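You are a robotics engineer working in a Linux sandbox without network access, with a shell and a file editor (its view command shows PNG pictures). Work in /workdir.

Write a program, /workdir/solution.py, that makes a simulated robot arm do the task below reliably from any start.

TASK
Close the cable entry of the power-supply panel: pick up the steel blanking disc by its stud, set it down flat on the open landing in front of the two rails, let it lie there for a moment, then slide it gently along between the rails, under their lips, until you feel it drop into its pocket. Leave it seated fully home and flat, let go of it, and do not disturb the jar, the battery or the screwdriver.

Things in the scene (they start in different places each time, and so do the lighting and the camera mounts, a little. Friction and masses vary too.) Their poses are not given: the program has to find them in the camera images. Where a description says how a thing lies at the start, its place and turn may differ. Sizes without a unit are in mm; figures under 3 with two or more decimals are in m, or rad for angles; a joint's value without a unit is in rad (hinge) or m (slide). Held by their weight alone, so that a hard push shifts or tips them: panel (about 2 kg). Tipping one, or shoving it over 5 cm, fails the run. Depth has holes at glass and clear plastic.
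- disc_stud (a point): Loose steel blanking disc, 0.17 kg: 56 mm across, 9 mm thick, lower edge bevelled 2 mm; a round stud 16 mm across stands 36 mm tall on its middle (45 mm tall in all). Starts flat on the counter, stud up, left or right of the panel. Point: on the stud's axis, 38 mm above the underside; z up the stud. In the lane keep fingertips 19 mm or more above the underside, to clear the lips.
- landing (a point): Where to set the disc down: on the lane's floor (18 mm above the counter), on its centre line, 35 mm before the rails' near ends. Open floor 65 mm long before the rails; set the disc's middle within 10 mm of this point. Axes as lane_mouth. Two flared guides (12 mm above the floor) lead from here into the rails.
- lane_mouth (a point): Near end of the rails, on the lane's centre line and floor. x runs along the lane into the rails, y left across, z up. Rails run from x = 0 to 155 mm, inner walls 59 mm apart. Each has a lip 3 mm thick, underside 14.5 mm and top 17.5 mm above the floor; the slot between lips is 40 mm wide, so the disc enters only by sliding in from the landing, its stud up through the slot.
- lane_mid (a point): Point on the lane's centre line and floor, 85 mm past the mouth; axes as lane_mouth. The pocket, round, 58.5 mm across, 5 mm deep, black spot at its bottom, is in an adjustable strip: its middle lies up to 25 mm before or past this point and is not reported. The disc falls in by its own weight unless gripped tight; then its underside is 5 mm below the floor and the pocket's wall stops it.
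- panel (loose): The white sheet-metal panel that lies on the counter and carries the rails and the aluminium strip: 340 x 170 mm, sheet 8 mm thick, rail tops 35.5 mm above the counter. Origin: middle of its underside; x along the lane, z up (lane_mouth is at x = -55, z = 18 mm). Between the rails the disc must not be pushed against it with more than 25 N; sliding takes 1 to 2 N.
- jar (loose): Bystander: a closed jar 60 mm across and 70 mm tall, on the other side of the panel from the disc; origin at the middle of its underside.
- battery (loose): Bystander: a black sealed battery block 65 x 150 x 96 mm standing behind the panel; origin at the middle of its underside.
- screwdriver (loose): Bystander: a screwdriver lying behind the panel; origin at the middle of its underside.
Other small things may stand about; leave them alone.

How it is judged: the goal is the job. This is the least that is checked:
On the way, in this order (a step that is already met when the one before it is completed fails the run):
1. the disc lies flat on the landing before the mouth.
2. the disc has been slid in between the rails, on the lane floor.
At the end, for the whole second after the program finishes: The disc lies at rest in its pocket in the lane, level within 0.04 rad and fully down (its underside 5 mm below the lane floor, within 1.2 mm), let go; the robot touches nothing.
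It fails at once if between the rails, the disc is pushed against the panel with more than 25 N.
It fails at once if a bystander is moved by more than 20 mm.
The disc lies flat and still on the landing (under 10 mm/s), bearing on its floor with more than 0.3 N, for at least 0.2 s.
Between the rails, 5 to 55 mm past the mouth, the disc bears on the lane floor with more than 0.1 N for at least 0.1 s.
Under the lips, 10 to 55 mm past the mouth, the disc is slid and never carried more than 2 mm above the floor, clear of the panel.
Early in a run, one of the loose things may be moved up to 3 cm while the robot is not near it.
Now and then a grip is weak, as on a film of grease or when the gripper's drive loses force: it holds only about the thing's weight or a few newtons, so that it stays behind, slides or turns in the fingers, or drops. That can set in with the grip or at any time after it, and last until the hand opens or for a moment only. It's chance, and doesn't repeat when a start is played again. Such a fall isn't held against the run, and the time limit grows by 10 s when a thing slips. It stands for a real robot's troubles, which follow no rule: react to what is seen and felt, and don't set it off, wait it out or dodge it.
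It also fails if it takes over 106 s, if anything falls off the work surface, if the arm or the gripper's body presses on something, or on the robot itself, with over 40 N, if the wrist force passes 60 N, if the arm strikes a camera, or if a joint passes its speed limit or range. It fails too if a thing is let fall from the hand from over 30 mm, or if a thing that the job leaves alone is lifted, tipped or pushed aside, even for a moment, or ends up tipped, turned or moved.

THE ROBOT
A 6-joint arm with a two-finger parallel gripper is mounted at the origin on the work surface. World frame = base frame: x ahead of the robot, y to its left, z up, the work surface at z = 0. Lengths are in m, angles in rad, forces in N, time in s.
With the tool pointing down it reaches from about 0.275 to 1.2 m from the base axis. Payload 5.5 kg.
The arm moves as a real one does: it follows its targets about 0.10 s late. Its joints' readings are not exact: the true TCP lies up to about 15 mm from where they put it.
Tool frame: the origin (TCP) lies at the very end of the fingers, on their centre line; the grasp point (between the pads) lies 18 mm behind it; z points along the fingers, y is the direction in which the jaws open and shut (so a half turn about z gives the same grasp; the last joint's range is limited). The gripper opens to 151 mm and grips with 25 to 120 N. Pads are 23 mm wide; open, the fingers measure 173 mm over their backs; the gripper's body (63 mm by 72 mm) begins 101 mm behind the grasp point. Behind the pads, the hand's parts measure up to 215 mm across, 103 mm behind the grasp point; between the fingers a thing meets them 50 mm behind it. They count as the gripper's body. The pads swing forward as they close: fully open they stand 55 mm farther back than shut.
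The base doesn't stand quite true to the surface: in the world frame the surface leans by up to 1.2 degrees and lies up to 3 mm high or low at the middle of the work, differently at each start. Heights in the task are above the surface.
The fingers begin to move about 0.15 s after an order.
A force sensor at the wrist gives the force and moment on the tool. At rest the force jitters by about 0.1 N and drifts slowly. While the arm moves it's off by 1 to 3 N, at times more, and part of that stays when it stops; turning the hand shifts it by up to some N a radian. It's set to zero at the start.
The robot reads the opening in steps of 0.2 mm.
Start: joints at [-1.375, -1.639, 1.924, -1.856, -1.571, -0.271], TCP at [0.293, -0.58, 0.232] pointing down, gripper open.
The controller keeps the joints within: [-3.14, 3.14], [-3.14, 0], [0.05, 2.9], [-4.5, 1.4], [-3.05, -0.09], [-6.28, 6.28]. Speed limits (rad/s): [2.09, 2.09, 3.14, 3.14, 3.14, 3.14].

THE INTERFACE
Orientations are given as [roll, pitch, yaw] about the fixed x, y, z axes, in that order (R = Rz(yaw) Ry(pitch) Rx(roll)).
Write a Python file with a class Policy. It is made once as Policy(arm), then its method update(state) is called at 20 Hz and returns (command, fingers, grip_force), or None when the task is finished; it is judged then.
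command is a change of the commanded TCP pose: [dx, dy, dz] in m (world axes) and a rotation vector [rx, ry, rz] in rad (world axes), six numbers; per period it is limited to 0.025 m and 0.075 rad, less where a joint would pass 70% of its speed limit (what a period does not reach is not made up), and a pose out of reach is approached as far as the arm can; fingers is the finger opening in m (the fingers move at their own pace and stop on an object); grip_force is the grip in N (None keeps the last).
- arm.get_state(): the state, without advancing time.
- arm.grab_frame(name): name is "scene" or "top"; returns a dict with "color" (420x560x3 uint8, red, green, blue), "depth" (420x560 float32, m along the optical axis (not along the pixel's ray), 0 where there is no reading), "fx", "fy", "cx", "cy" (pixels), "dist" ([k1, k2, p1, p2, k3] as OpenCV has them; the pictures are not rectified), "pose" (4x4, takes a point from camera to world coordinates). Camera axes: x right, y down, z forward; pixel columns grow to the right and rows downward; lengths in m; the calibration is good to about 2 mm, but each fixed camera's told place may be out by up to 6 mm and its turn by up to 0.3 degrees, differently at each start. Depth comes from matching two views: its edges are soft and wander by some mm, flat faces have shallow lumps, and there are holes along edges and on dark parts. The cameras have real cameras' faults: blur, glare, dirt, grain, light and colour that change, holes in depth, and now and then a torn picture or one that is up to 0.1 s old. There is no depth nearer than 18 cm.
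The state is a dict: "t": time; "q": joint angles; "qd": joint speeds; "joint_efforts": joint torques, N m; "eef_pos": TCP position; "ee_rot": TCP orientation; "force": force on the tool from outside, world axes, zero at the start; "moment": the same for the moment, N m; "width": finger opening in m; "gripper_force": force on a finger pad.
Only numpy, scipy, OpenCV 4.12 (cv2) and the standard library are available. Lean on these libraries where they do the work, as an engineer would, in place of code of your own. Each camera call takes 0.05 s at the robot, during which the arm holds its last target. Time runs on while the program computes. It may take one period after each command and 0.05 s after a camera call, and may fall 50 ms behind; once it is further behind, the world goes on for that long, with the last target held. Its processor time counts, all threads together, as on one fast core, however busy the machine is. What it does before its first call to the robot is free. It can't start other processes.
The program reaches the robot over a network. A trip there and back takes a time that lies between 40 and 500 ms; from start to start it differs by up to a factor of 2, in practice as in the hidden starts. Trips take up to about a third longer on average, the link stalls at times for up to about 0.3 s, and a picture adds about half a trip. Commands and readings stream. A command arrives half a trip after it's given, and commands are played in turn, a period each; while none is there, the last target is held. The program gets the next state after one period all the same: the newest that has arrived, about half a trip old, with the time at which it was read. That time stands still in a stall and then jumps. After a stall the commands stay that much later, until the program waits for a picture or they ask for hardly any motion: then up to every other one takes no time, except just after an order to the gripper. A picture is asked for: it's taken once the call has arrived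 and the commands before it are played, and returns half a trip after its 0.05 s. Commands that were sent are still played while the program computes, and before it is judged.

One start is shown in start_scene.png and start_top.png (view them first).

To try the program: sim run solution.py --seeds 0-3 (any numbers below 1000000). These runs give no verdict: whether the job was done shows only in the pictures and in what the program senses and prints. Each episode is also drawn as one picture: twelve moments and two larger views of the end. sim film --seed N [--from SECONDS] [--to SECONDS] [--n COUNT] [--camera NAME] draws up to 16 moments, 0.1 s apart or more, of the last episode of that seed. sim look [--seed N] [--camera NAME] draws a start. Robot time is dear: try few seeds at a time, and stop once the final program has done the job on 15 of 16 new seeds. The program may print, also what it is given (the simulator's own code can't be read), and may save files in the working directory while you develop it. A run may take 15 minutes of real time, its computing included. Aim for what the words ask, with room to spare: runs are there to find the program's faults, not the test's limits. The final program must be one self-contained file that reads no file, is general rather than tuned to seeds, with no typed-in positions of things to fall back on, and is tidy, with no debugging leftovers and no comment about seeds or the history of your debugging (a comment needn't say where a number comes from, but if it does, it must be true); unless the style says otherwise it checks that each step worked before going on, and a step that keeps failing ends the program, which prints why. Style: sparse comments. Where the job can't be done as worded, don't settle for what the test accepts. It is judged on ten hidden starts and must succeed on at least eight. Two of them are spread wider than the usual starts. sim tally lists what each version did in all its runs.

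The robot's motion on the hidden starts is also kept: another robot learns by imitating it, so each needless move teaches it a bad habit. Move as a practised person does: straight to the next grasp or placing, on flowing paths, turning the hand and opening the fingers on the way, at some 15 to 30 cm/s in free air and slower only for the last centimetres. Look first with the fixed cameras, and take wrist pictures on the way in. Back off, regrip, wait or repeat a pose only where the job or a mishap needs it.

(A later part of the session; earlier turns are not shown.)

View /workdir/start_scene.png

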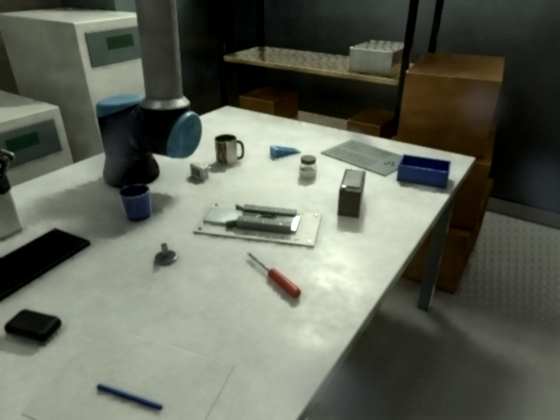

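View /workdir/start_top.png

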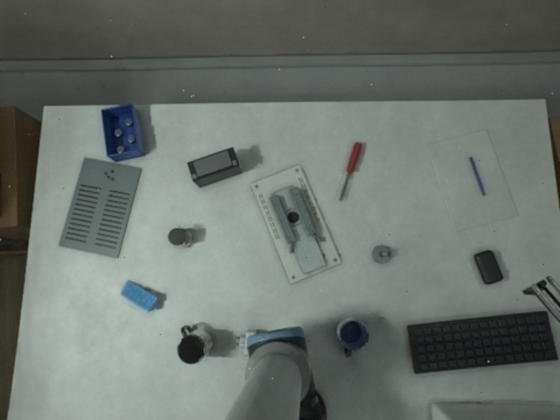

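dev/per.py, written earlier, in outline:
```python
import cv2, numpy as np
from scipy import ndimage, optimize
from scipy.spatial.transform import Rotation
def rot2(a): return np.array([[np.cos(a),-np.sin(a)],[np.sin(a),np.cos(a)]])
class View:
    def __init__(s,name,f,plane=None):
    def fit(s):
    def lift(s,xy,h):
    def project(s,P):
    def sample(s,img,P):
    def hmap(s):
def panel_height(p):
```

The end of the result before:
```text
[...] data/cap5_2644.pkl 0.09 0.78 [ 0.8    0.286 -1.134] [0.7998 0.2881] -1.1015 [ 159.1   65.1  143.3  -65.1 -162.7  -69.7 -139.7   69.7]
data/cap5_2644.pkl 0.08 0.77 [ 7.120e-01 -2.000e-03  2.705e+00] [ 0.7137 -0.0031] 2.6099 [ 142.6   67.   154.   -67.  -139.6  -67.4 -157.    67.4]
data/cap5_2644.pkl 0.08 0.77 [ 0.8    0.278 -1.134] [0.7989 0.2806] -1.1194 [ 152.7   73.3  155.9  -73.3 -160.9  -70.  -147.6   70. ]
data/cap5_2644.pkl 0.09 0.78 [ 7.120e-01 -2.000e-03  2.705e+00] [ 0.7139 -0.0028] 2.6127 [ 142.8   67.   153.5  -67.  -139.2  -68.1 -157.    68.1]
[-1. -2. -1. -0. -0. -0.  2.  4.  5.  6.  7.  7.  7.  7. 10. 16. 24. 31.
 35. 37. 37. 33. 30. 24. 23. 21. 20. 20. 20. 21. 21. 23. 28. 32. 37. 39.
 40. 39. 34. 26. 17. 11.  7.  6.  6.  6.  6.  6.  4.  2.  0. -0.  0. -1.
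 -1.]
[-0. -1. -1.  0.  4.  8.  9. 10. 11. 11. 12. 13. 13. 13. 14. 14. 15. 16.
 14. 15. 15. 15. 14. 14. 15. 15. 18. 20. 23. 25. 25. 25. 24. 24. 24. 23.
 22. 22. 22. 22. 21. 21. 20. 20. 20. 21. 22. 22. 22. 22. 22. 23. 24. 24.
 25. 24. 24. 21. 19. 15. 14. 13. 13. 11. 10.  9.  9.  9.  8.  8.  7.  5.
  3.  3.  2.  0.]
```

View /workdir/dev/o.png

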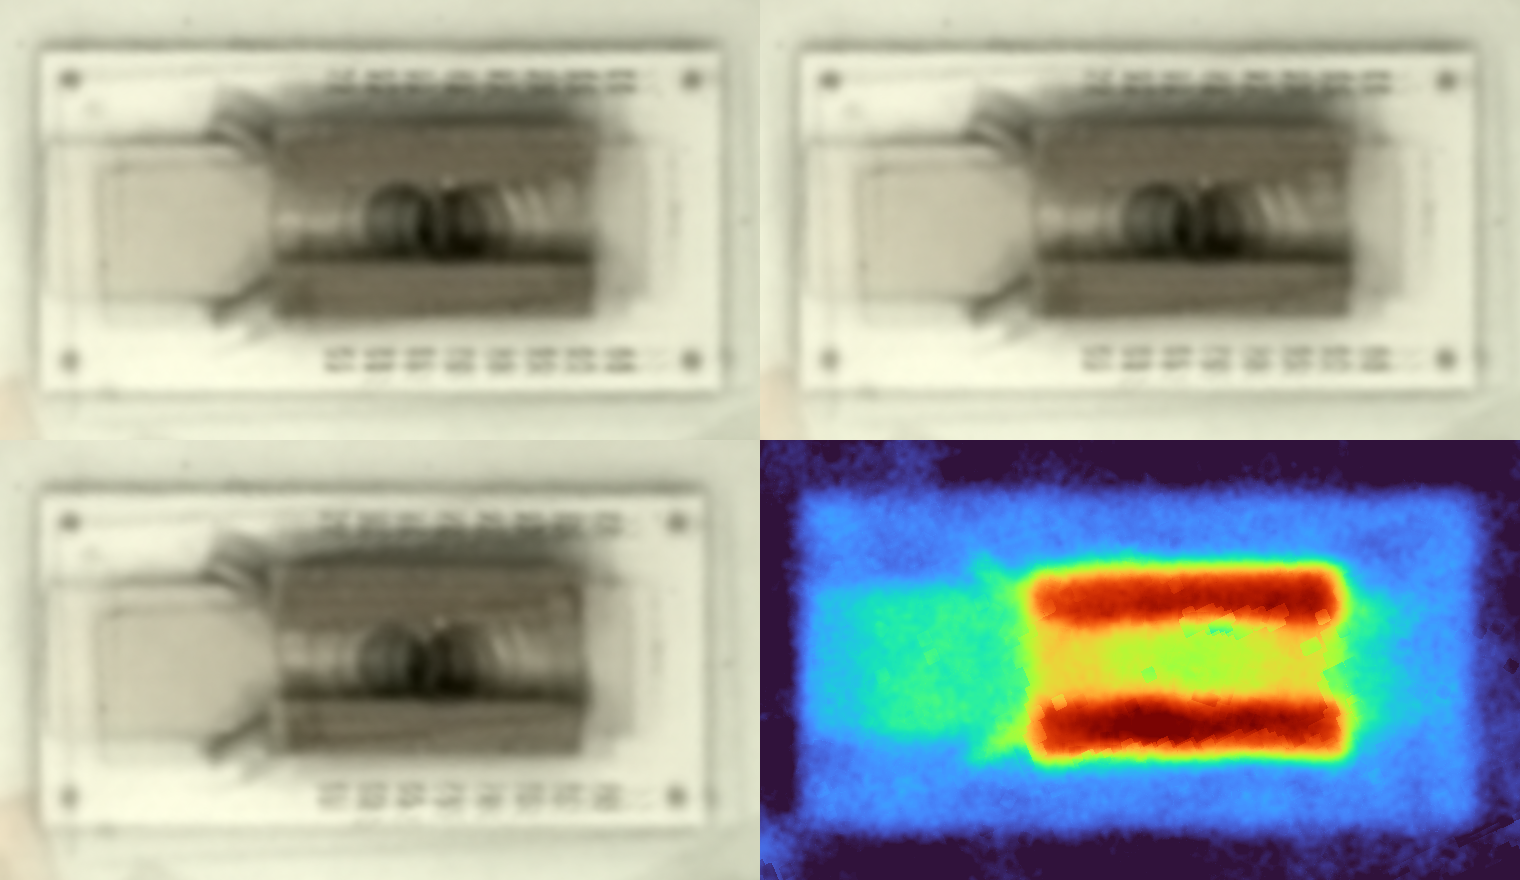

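```bash
cd /workdir; cat >> dev/per.py <<'E'

def soft(d,w=.003): return .5+.5*np.tanh(d/w)
def panel_height(p):
    x,y=p[...,0],abs(p[...,1])
    sheet=soft(.17-abs(x))*soft(.085-y)
    strip=soft(x+.145,.012)*soft(.11-x,.012)*soft(.04-y)
    rails=soft(x+.055)*soft(.1-x)*soft(y-.019)*soft(.05-y)
    return (.008*sheet+.010*strip)*(1-rails)+.0365*rails
def coarse_panel(v):
    H,W,lo=v.hmap()
    H=cv2.GaussianBlur(H*W,(0,0),1.2)/np.maximum(cv2.GaussianBlur(W,(0,0),1.2),1e-3)
    H=cv2.copyMakeBorder(H[::2,::2],24,24,24,24,cv2.BORDER_CONSTANT,value=0)
    g=np.mgrid[-24:25,-24:25].transpose(1,2,0)*2*CELL
    best=(9,)
    for a in np.radians(np.arange(-180,180,6)):
        p=g@rot2(a)
        T=cv2.GaussianBlur(panel_height(p).astype(np.float32),(0,0),.6)
        M=((abs(p[...,0])<.17)&(abs(p[...,1])<.085)).astype(np.float32)
        r=cv2.matchTemplate(H,T,cv2.TM_SQDIFF,mask=M)/M.sum()
        m,_,(j,i),_=cv2.minMaxLoc(r)
        if m<best[0]: best=(m,np.r_[lo+np.array([i,j])*2*CELL,a])
    return best[0]**.5,best[1]
def find_disc(v):
    H,W,lo=v.hmap()
    r=np.hypot(*np.mgrid[-13:14,-13:14])*CELL
    T=(.009*soft(.028-r)+.031*soft(.008-r)).astype(np.float32)
    w=((r<.05)*(1+5*(r<.012)+1*(r<.028))).astype(np.float32)
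    f=lambda a,k: cv2.filter2D(a,-1,k,borderType=cv2.BORDER_CONSTANT)
    n=f(W,w); c=(f(W*H*H,w)-2*f(W*H,w*T)+f(W,w*T*T))/np.maximum(n,1e-3); 
    c0=f(W*H*H,w)/np.maximum(n,1e-3)
    c=c/(c0+1e-6); c[n<.2*w.sum()]=9
    i=np.unravel_index(c.argmin(),c.shape); b=c[i]
    c[max(i[0]-10,0):i[0]+10,max(i[1]-10,0):i[1]+10]=9
    return lo+np.array(i)*CELL,b,c.min()
E
cat > dev/v5.py <<'E'
from per import *
import pickle,glob,time
for fn in sorted(glob.glob('data/cap*')):
    st,fr=pickle.load(open(fn,'rb'))
    for f in fr[:6]:
        t=time.time(); v=View(f['name'],f); m,p=coarse_panel(v); t=time.time()-t
        print(fn,f['name'],round(t,2),round(m,4),p.round(3),find_disc(v))
E
python3 dev/v5.py
cat dev/per.py > dev/cap2.py; cat >> dev/cap2.py <<'E'
import pickle,os,time
class Policy:
    def __init__(s,arm):
        s.arm=arm; s.st=arm.get_state(); s.p=s.st['eef_pos'].copy(); s.yaw=s.st['ee_rot'][2]; s.w=.15; s.g=s.run(); s.fr=[]; s.log=[]
    def update(s,st):
        s.st=st; s.log.append((st,s.p.copy(),s.yaw,s.w)); return next(s.g,None)
    def shot(s,tag):
        for n in('top','scene'):
            f=s.arm.grab_frame(n); f.update(name=n,tag=tag,st=s.arm.get_state(),cmd=s.p.copy(),yaw=s.yaw); s.fr.append(f)
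    def go(s,p,yaw,v=.25):
        p0,y0=s.p.copy(),s.yaw; n=int(max(np.linalg.norm(p-p0)/v,abs(yaw-y0)/.8,.3)*1.5*20)
        for k in range(1,n+1):
            u=k/n; u=u*u*(3-2*u); q=p0+(p-p0)*u; y=y0+(yaw-y0)*u
            c=np.r_[q-s.p,0,0,y-s.yaw]; s.p,s.yaw=q,y
            yield c,s.w,40
        for k in range(6): yield np.zeros(6),s.w,40
    def run(s):
        s.shot('start'); v=View('top',s.fr[0]); _,P=coarse_panel(v); d=find_disc(v)[0]; print(P,d)
        y=P[2]-np.pi/2; s.w=.05
        yield from s.go(v.lift(d,.15),y)
        yield from s.go(v.lift(d,.075),y); s.shot('pre')
        yield from s.go(v.lift(d,.075),y+np.pi/2); s.shot('pre90')
        yield from s.go(v.lift(d,.075),y+np.pi); s.shot('pre180')
        s.w=.016
        L=P[:2]+rot2(P[2])@[-.09,0]
        yield from s.go(v.lift(L,.075),y+np.pi); s.shot('land180')
        yield from s.go(v.lift(L,.075),y); s.shot('land')
        pickle.dump((s.fr,s.log,P,d),open('/workdir/data/hand_%d.pkl'%time.time(),'wb'))
E
sim run dev/cap2.py --seeds 0-1
```

```text
data/cap0_879.pkl top 0.68 0.0036 [0.648 0.054 0.419] (array([ 0.46, -0.33]), np.float32(0.09518269), np.float32(0.30114987))
data/cap0_879.pkl scene 0.71 0.0062 [0.64  0.062 0.314] (array([ 0.456, -0.33 ]), np.float32(0.22198161), np.float32(0.29401657))
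data/cap0_879.pkl top 0.7 0.0036 [0.64  0.054 0.314] (array([ 0.46, -0.33]), np.float32(0.09302549), np.float32(0.35449982))
data/cap0_879.pkl scene 0.66 0.0062 [0.64  0.054 0.419] (array([ 0.452, -0.33 ]), np.float32(0.15878214), np.float32(0.25611466))
data/cap0_879.pkl top 0.64 0.0036 [0.64  0.054 0.314] (array([ 0.46 , -0.326]), np.float32(0.08789236), np.float32(0.3296275))
data/cap0_879.pkl scene 0.63 0.0062 [0.632 0.054 0.314] (array([ 0.452, -0.33 ]), np.float32(0.20476972), np.float32(0.2790497))
data/cap1_884.pkl top 0.66 0.0035 [ 0.568 -0.066  0.105] (array([0.492, 0.358]), np.float32(0.05737264), np.float32(0.32025266))
data/cap1_884.pkl scene 0.77 0.0045 [ 0.56  -0.05   0.105] (array([0.48 , 0.378]), np.float32(0.1729457), np.float32(0.31877008))
data/cap1_884.pkl top 0.65 0.0034 [ 0.568 -0.058  0.105] (array([0.492, 0.358]), np.float32(0.07791676), np.float32(0.3299206))
data/cap1_884.pkl scene 0.59 0.0046 [ 0.56  -0.05   0.105] (array([0.476, 0.382]), np.float32(0.16000248), np.float32(0.28598902))
data/cap1_884.pkl top 0.58 0.0033 [ 0.568 -0.066  0.105] (array([0.492, 0.358]), np.float32(0.06847014), np.float32(0.30672562))
data/cap1_884.pkl scene 0.67 0.0045 [ 0.56  -0.05   0.105] (array([0.476, 0.382]), np.float32(0.2577658), np.float32(0.28849557))
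data/cap2_883.pkl top 0.61 0.003 [ 0.576  0.062 -0.314] (array([ 0.52, -0.25]), np.float32(0.07848707), np.float32(0.25576735))
data/cap2_883.pkl scene 0.59 0.0045 [ 0.56   0.078 -0.314] (array([ 0.504, -0.238]), np.float32(0.15546216), np.float32(0.28346315))
data/cap2_883.pkl top 0.66 0.0034 [ 0.576  0.062 -0.314] (array([ 0.52 , -0.246]), np.float32(0.097316585), np.float32(0.26139197))
data/cap2_883.pkl scene 0.68 0.0043 [ 0.56   0.078 -0.314] (array([ 0.5  , -0.234]), np.float32(0.2549651), np.float32(0.2842545))
data/cap2_883.pkl top 0.68 0.0032 [ 0.576  0.062 -0.314] (array([ 0.52, -0.25]), np.float32(0.09354826), np.float32(0.3096736))
data/cap2_883.pkl scene 0.73 0.0043 [ 0.56   0.078 -0.314] (array([ 0.5  , -0.234]), np.float32(0.20638439), np.float32(0.27826282))
data/cap3_882.pkl top 0.82 0.0035 [ 0.656 -0.058 -0.419] (array([0.596, 0.354]), np.float32(0.10405046), np.float32(0.2706948))
data/cap3_882.pkl scene 0.8 0.0041 [ 0.648 -0.058 -0.419] (array([0.58, 0.35]), np.float32(0.21296066), np.float32(0.25795594))
data/cap3_882.pkl top 0.81 0.0034 [ 0.656 -0.058 -0.419] (array([0.596, 0.354]), np.float32(0.05364761), np.float32(0.33579165))
data/cap3_882.pkl scene 0.81 0.0037 [ 0.648 -0.058 -0.314] (array([0.58 , 0.358]), np.float32(0.22688073), np.float32(0.24707186))
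data/cap3_882.pkl top 0.82 0.0036 [ 0.656 -0.058 -0.419] (array([0.596, 0.354]), np.float32(0.06698241), np.float32(0.30353698))
data/cap3_882.pkl scene 0.82 0.0049 [ 0.648 -0.058 -0.419] (array([0.584, 0.354]), np.float32(0.19678113), np.float32(0.28238785))
data/cap4_2669.pkl top 0.83 0.0036 [ 0.552  0.014 -0.209] (array([0.424, 0.39 ]), np.float32(0.05437399), np.float32(0.29902378))
data/cap4_2669.pkl scene 0.78 0.0048 [ 0.544  0.022 -0.209] (array([0.416, 0.406]), np.float32(0.27598932), np.float32(0.2876013))
data/cap4_2669.pkl top 0.76 0.0035 [ 0.552  0.014 -0.209] (array([0.424, 0.39 ]), np.float32(0.07552544), np.float32(0.3228421))
data/cap4_2669.pkl scene 0.78 0.0045 [ 0.544  0.022 -0.209] (array([0.424, 0.386]), np.float32(0.19651617), np.float32(0.33101067))
data/cap4_2669.pkl top 0.68 0.0035 [ 0.552  0.014 -0.209] (array([0.424, 0.394]), np.float32(0.06978632), np.float32(0.25662506))
data/cap4_2669.pkl scene 0.75 0.0045 [ 0.544  0.022 -0.209] (array([0.416, 0.398]), np.float32(0.23109435), np.float32(0.30161557))
data/cap5_2644.pkl top 0.72 0.0033 [ 0.664  0.022 -0.314] (array([0.488, 0.434]), np.float32(0.075603455), np.float32(0.33570895))
data/cap5_2644.pkl scene 0.7 0.0056 [0.672 0.014 2.723] (array([0.484, 0.43 ]), np.float32(0.20495711), np.float32(0.29134235))
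data/cap5_2644.pkl top 0.74 0.0034 [ 0.664  0.022 -0.314] (array([0.488, 0.434]), np.float32(0.09348076), np.float32(0.37929714))
data/cap5_2644.pkl scene 0.87 0.0054 [0.664 0.022 2.723] (array([0.488, 0.426]), np.float32(0.19793865), np.float32(0.3112371))
data/cap5_2644.pkl top 0.75 0.0035 [ 0.664  0.022 -0.314] (array([0.488, 0.434]), np.float32(0.07260759), np.float32(0.31725878))
data/cap5_2644.pkl scene 0.77 0.0054 [ 0.656  0.022 -0.419] (array([0.484, 0.422]), np.float32(0.18362765), np.float32(0.28562295))
seed 0: ran (32.32 s, 0.73 s of it while the program computed)
  peaks (forces smoothed over 0.04 s; joint_speed as a share of its limit): {'wrist_N': 2.41, 'joint_speed': 0.27}
  printed:
    [ 0.656      -0.058      -0.41887902] [0.596 0.354]
seed 1: ran (25.12 s, 0.65 s of it while the program computed)
  peaks (forces smoothed over 0.04 s; joint_speed as a share of its limit): {'wrist_N': 2.35, 'joint_speed': 0.26}
  printed:
    [0.648      0.054      0.41887902] [ 0.46 -0.33]
seed 0 drawn, picture: /workdir/pics/film_8_0.png
seed 1 drawn, picture: /workdir/pics/film_8_1.png
2 run
```

```bash
cd /workdir; cat > dev/v6.py <<'E'
from per import *
import pickle,glob
for k,fn in enumerate(sorted(glob.glob('data/hand*'))):
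    fr,log,P,d=pickle.load(open(fn,'rb')); rows=[]
    for i in (2,4,6,10):
        row=[]
        for f in fr[i:i+2]:
            v=View(f['name'],f); p=f['st']['eef_pos']; print(f['tag'],p-f['cmd'],f['st']['width'],f['st']['force'])
            uv=v.project(p); u,w=v.project(p+[0,0,.04]).round().astype(int); R=55
            im=cv2.applyColorMap((np.clip((v.height+.01)/.3,0,1)*255).astype(np.uint8),cv2.COLORMAP_TURBO); im[~v.valid]=0
            for x in (f['color'][...,::-1],im):
                x=cv2.resize(x[w-R:w+R,u-R:u+R],None,fx=4,fy=4,interpolation=cv2.INTER_CUBIC if x is not im else 0)
                cv2.circle(x,tuple(((uv-[u-R,w-R]+.5)*4).astype(int)),2,(0,0,255),-1); row.append(x)
        rows.append(np.hstack(row))
    cv2.imwrite('dev/o%d.png'%k,np.vstack(rows))
E
python3 dev/v6.py
```

View /workdir/dev/o0.png

View /workdir/dev/o1.png

View /workdir/pics/film_8_0.png

```text
pre [-1.89296860e-06  2.22785561e-06 -4.41311880e-06] 0.050096 [-0.11775671 -0.08916072 -0.05010458]
pre [ 4.03722440e-07  1.05450054e-06 -1.68889856e-07] 0.050096 [-0.04959134 -0.06555967 -0.13099956]
pre90 [ 9.10430525e-07  1.97463627e-06 -1.89951931e-06] 0.050096 [0.29314573 2.10746522 0.26353828]
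pre90 [ 7.28384915e-07  1.83118491e-06 -1.77927025e-07] 0.050096 [0.1834025  1.96875426 0.14654732]
pre180 [-1.94754439e-06 -3.74749310e-07 -8.77708351e-08] 0.050096 [-1.76383774  2.40885546  0.63035564]
pre180 [1.82100068e-06 1.01870432e-07 2.10511978e-06] 0.050096 [-1.59355552  2.59887924  0.53957022]
land [2.71894157e-06 1.12860311e-06 3.65877200e-06] 0.015958 [0.14906088 0.1160681  0.185853  ]
land [-2.16924289e-06  6.77687264e-07 -3.25339169e-06] 0.015958 [0.14225827 0.18746423 0.10819964]
pre [ 2.07497700e-06 -3.30747446e-07 -2.28459587e-06] 0.050096 [ 1.449122   -0.76609102  0.17343802]
pre [ 2.53684749e-06 -2.23422242e-06 -8.62202215e-07] 0.050096 [ 1.37480189 -1.01682605  0.24544348]
pre90 [ 4.25942142e-06 -1.07818872e-06  9.28372894e-07] 0.050096 [-1.31250798 -0.23355408 -0.24443131]
pre90 [ 2.56015085e-06 -2.33356751e-07  9.35397911e-07] 0.050096 [-1.23419924 -0.15299394 -0.02074943]
pre180 [ 2.14583237e-06 -2.04050259e-06  4.55630242e-07] 0.050096 [-2.32475063 -2.98464869  0.04524112]
pre180 [ 2.86537958e-06 -1.15709659e-06 -1.14016751e-06] 0.050096 [-2.25134464 -3.03873632 -0.00545756]
land [ 3.17619423e-06 -1.18152924e-06  2.33398722e-07] 0.015958 [ 1.24381345 -0.76396871 -0.08186243]
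land [ 3.58006379e-06 -2.78034812e-06  1.30900611e-06] 0.015958 [ 1.4150228  -0.70477369 -0.11350031]
```

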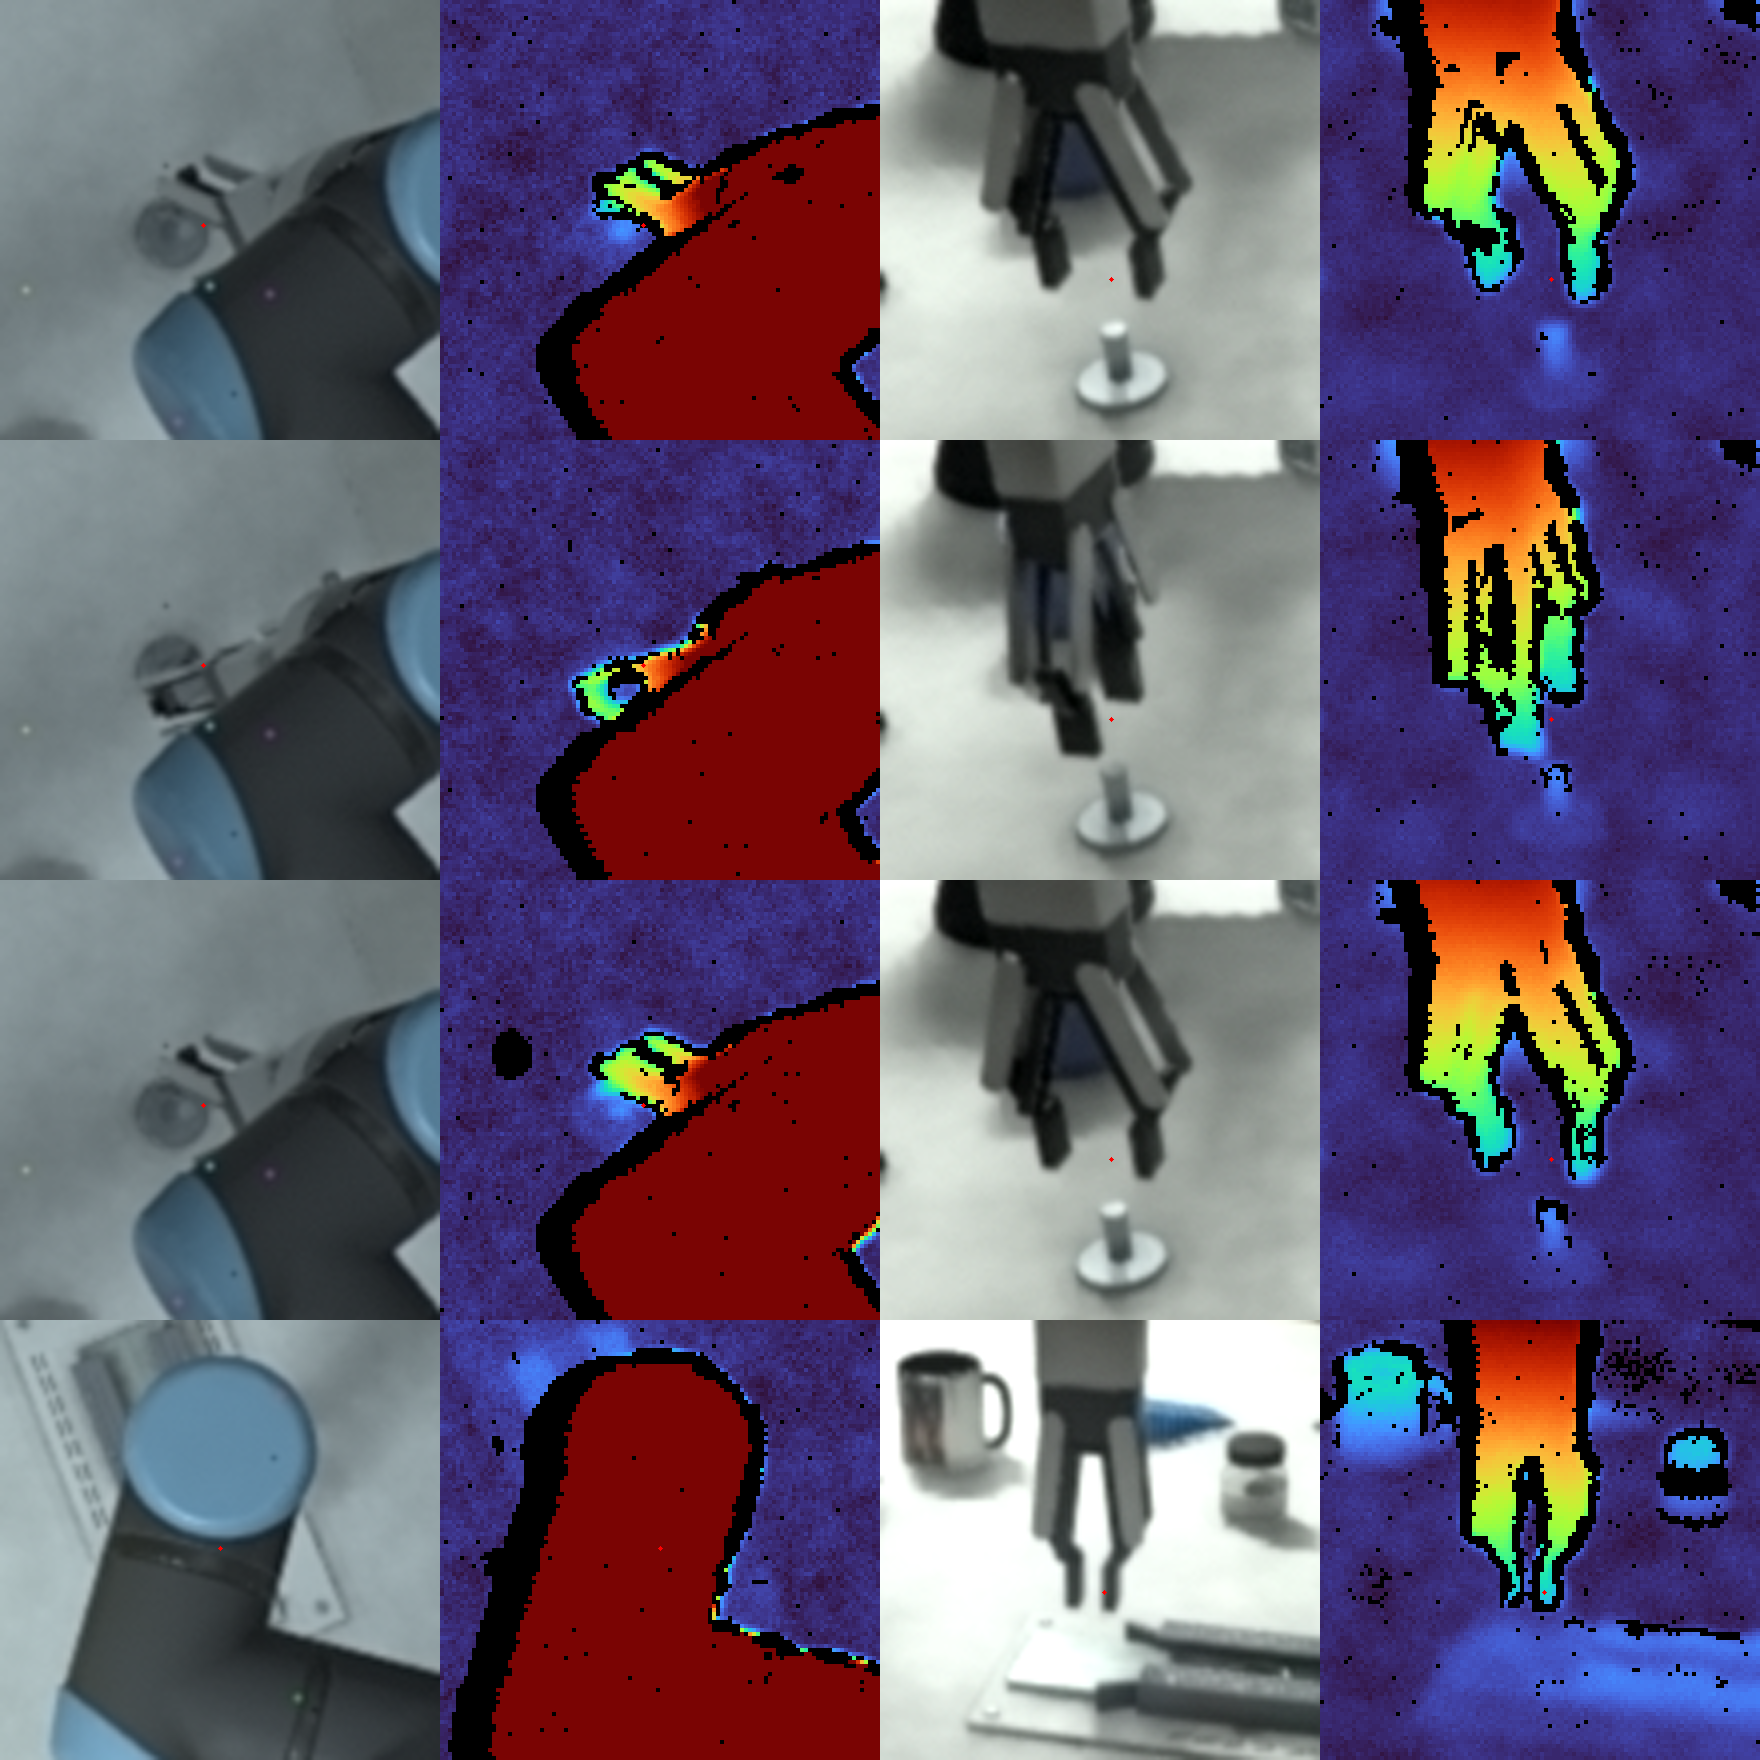

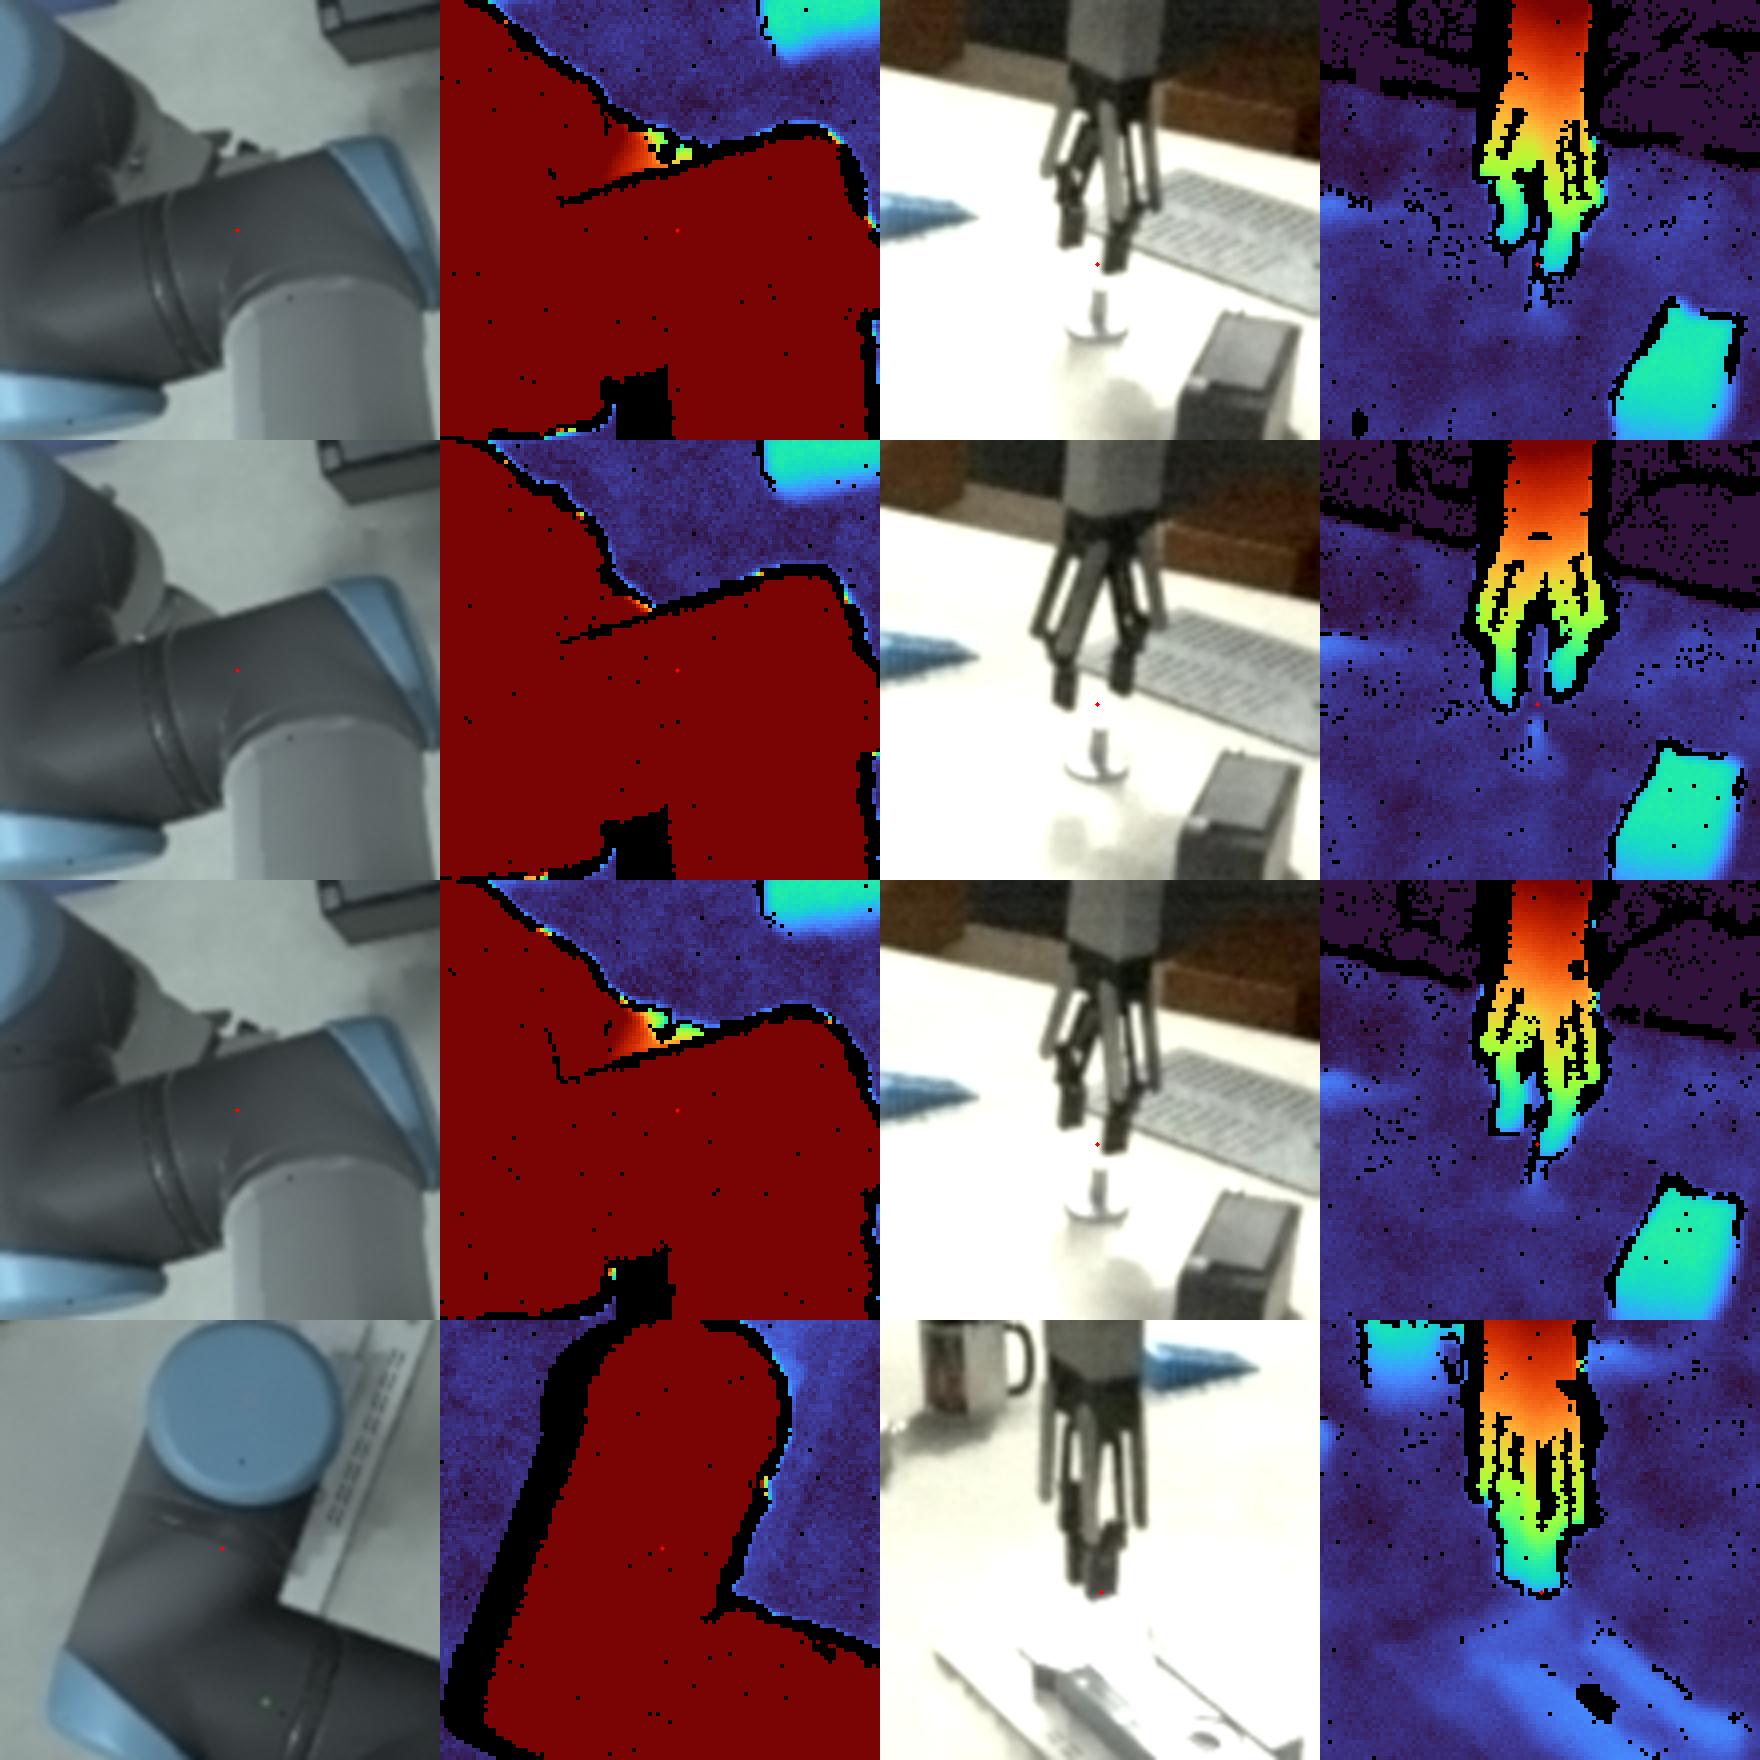

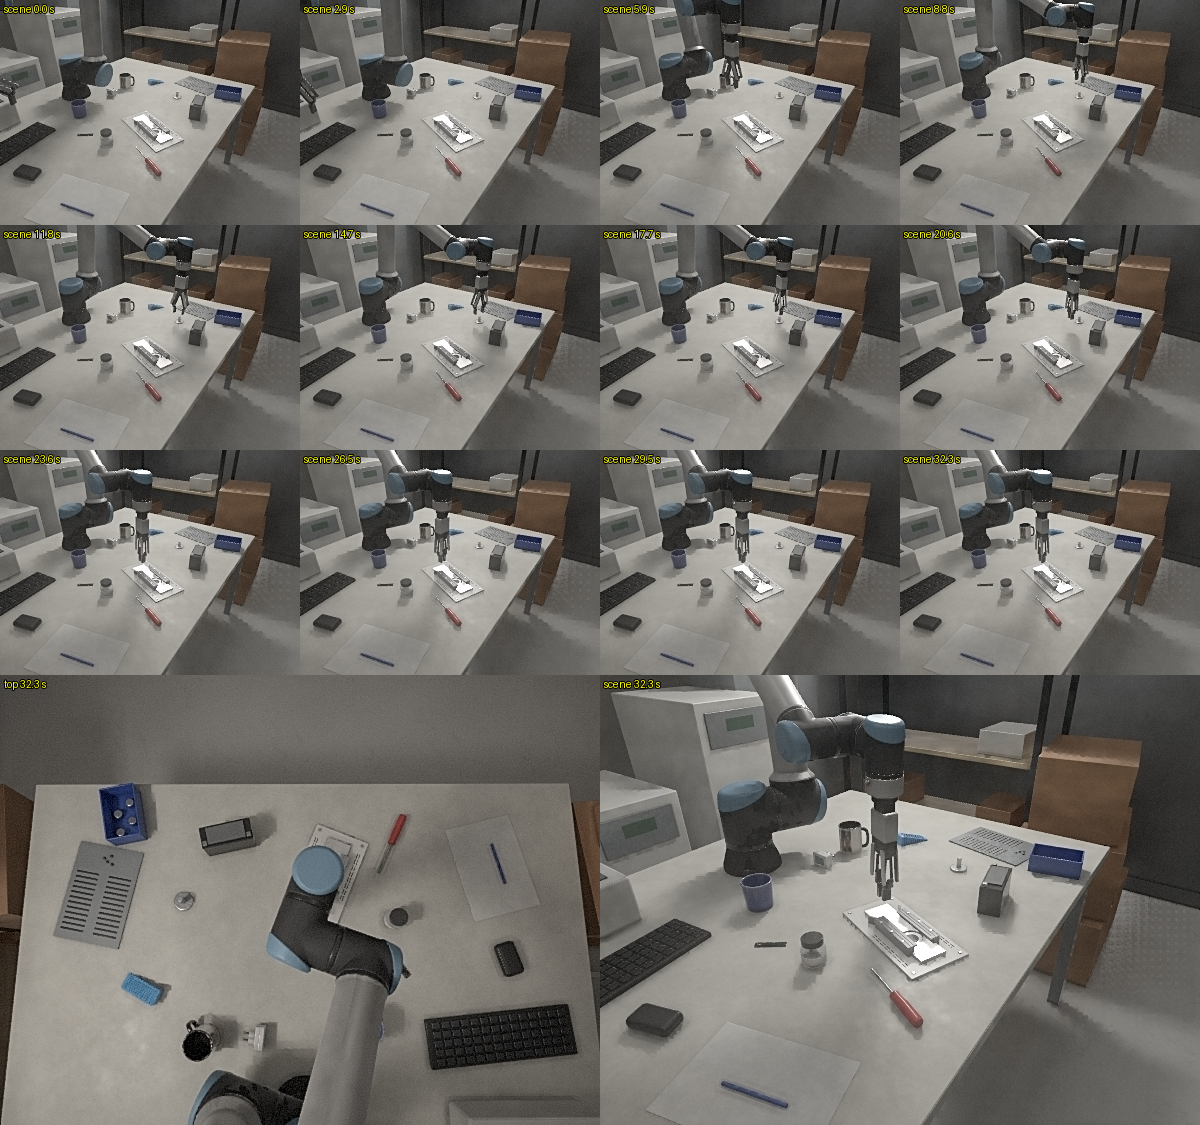

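```bash
cd /workdir; cat > dev/v7.py <<'E'
from per import *
import pickle,glob
rows=[]
for k,fn in enumerate(sorted(glob.glob('data/hand*'))):
    fr,log,P,d=pickle.load(open(fn,'rb')); row=[]
    for i in (3,5,7,9,11):
        f=fr[i]; v=View('scene',f); R=Rotation.from_euler('xyz',f['st']['ee_rot']).as_matrix()
        ok=cv2.erode(v.valid.astype(np.uint8),np.ones((3,3),np.uint8))>0
        q=(v.pts[ok]-f['st']['eef_pos'])@R; q=q[(abs(q[:,:2])<.09).all(1)&(q[:,2]<.02)&(q[:,2]>-.3)]
        im=np.full((700,350,3),255,np.uint8)
        for (a,b),(ox,oy),c in (((-.23,-.17),(175,110),(0,0,255)),((-.16,-.135),(175,350),(0,150,0)),((-.03,.01),(175,580),(255,0,0))):
            s=q[(q[:,2]>a)&(q[:,2]<b)]
            for g in range(-5,6):
                cv2.line(im,(ox+g*20,oy-100),(ox+g*20,oy+100),(200,200,200) if g else (0,0,0)); cv2.line(im,(ox-100,oy+g*20),(ox+100,oy+g*20),(200,200,200) if g else (0,0,0))
            for p in s: cv2.circle(im,(int(ox+p[0]*2000),int(oy+p[1]*2000)),1,c,-1)
        row.append(im)
    rows.append(np.hstack(row))
cv2.imwrite('dev/o.png',np.vstack(rows))
fr=pickle.load(open(sorted(glob.glob('data/hand*'))[0],'rb'))[0]; row=[]
for i in (3,5,11):
    f=fr[i]; v=View('scene',f); R=Rotation.from_euler('xyz',f['st']['ee_rot']).as_matrix()
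    g=np.mgrid[-320:30:.3,-90:90:.3]*.001
    ax=R[:,1] if i!=5 else R[:,0]
    uv=v.project(f['st']['eef_pos']+g[0][...,None]*R[:,2]+g[1][...,None]*ax).astype(np.float32)
    im=cv2.remap(v.color,uv[...,0],uv[...,1],cv2.INTER_CUBIC)[...,::-1].copy()
    for z in range(-320,30,20): cv2.putText(im,str(z),(0,int((z+320)/.3)),0,.5,(0,0,255)); cv2.line(im,(0,int((z+320)/.3)),(60,int((z+320)/.3)),(0,0,255))
    row.append(im)
cv2.imwrite('dev/o1.png',np.hstack(row))
E
python3 dev/v7.py
```

View /workdir/dev/o.png

View /workdir/dev/o1.png

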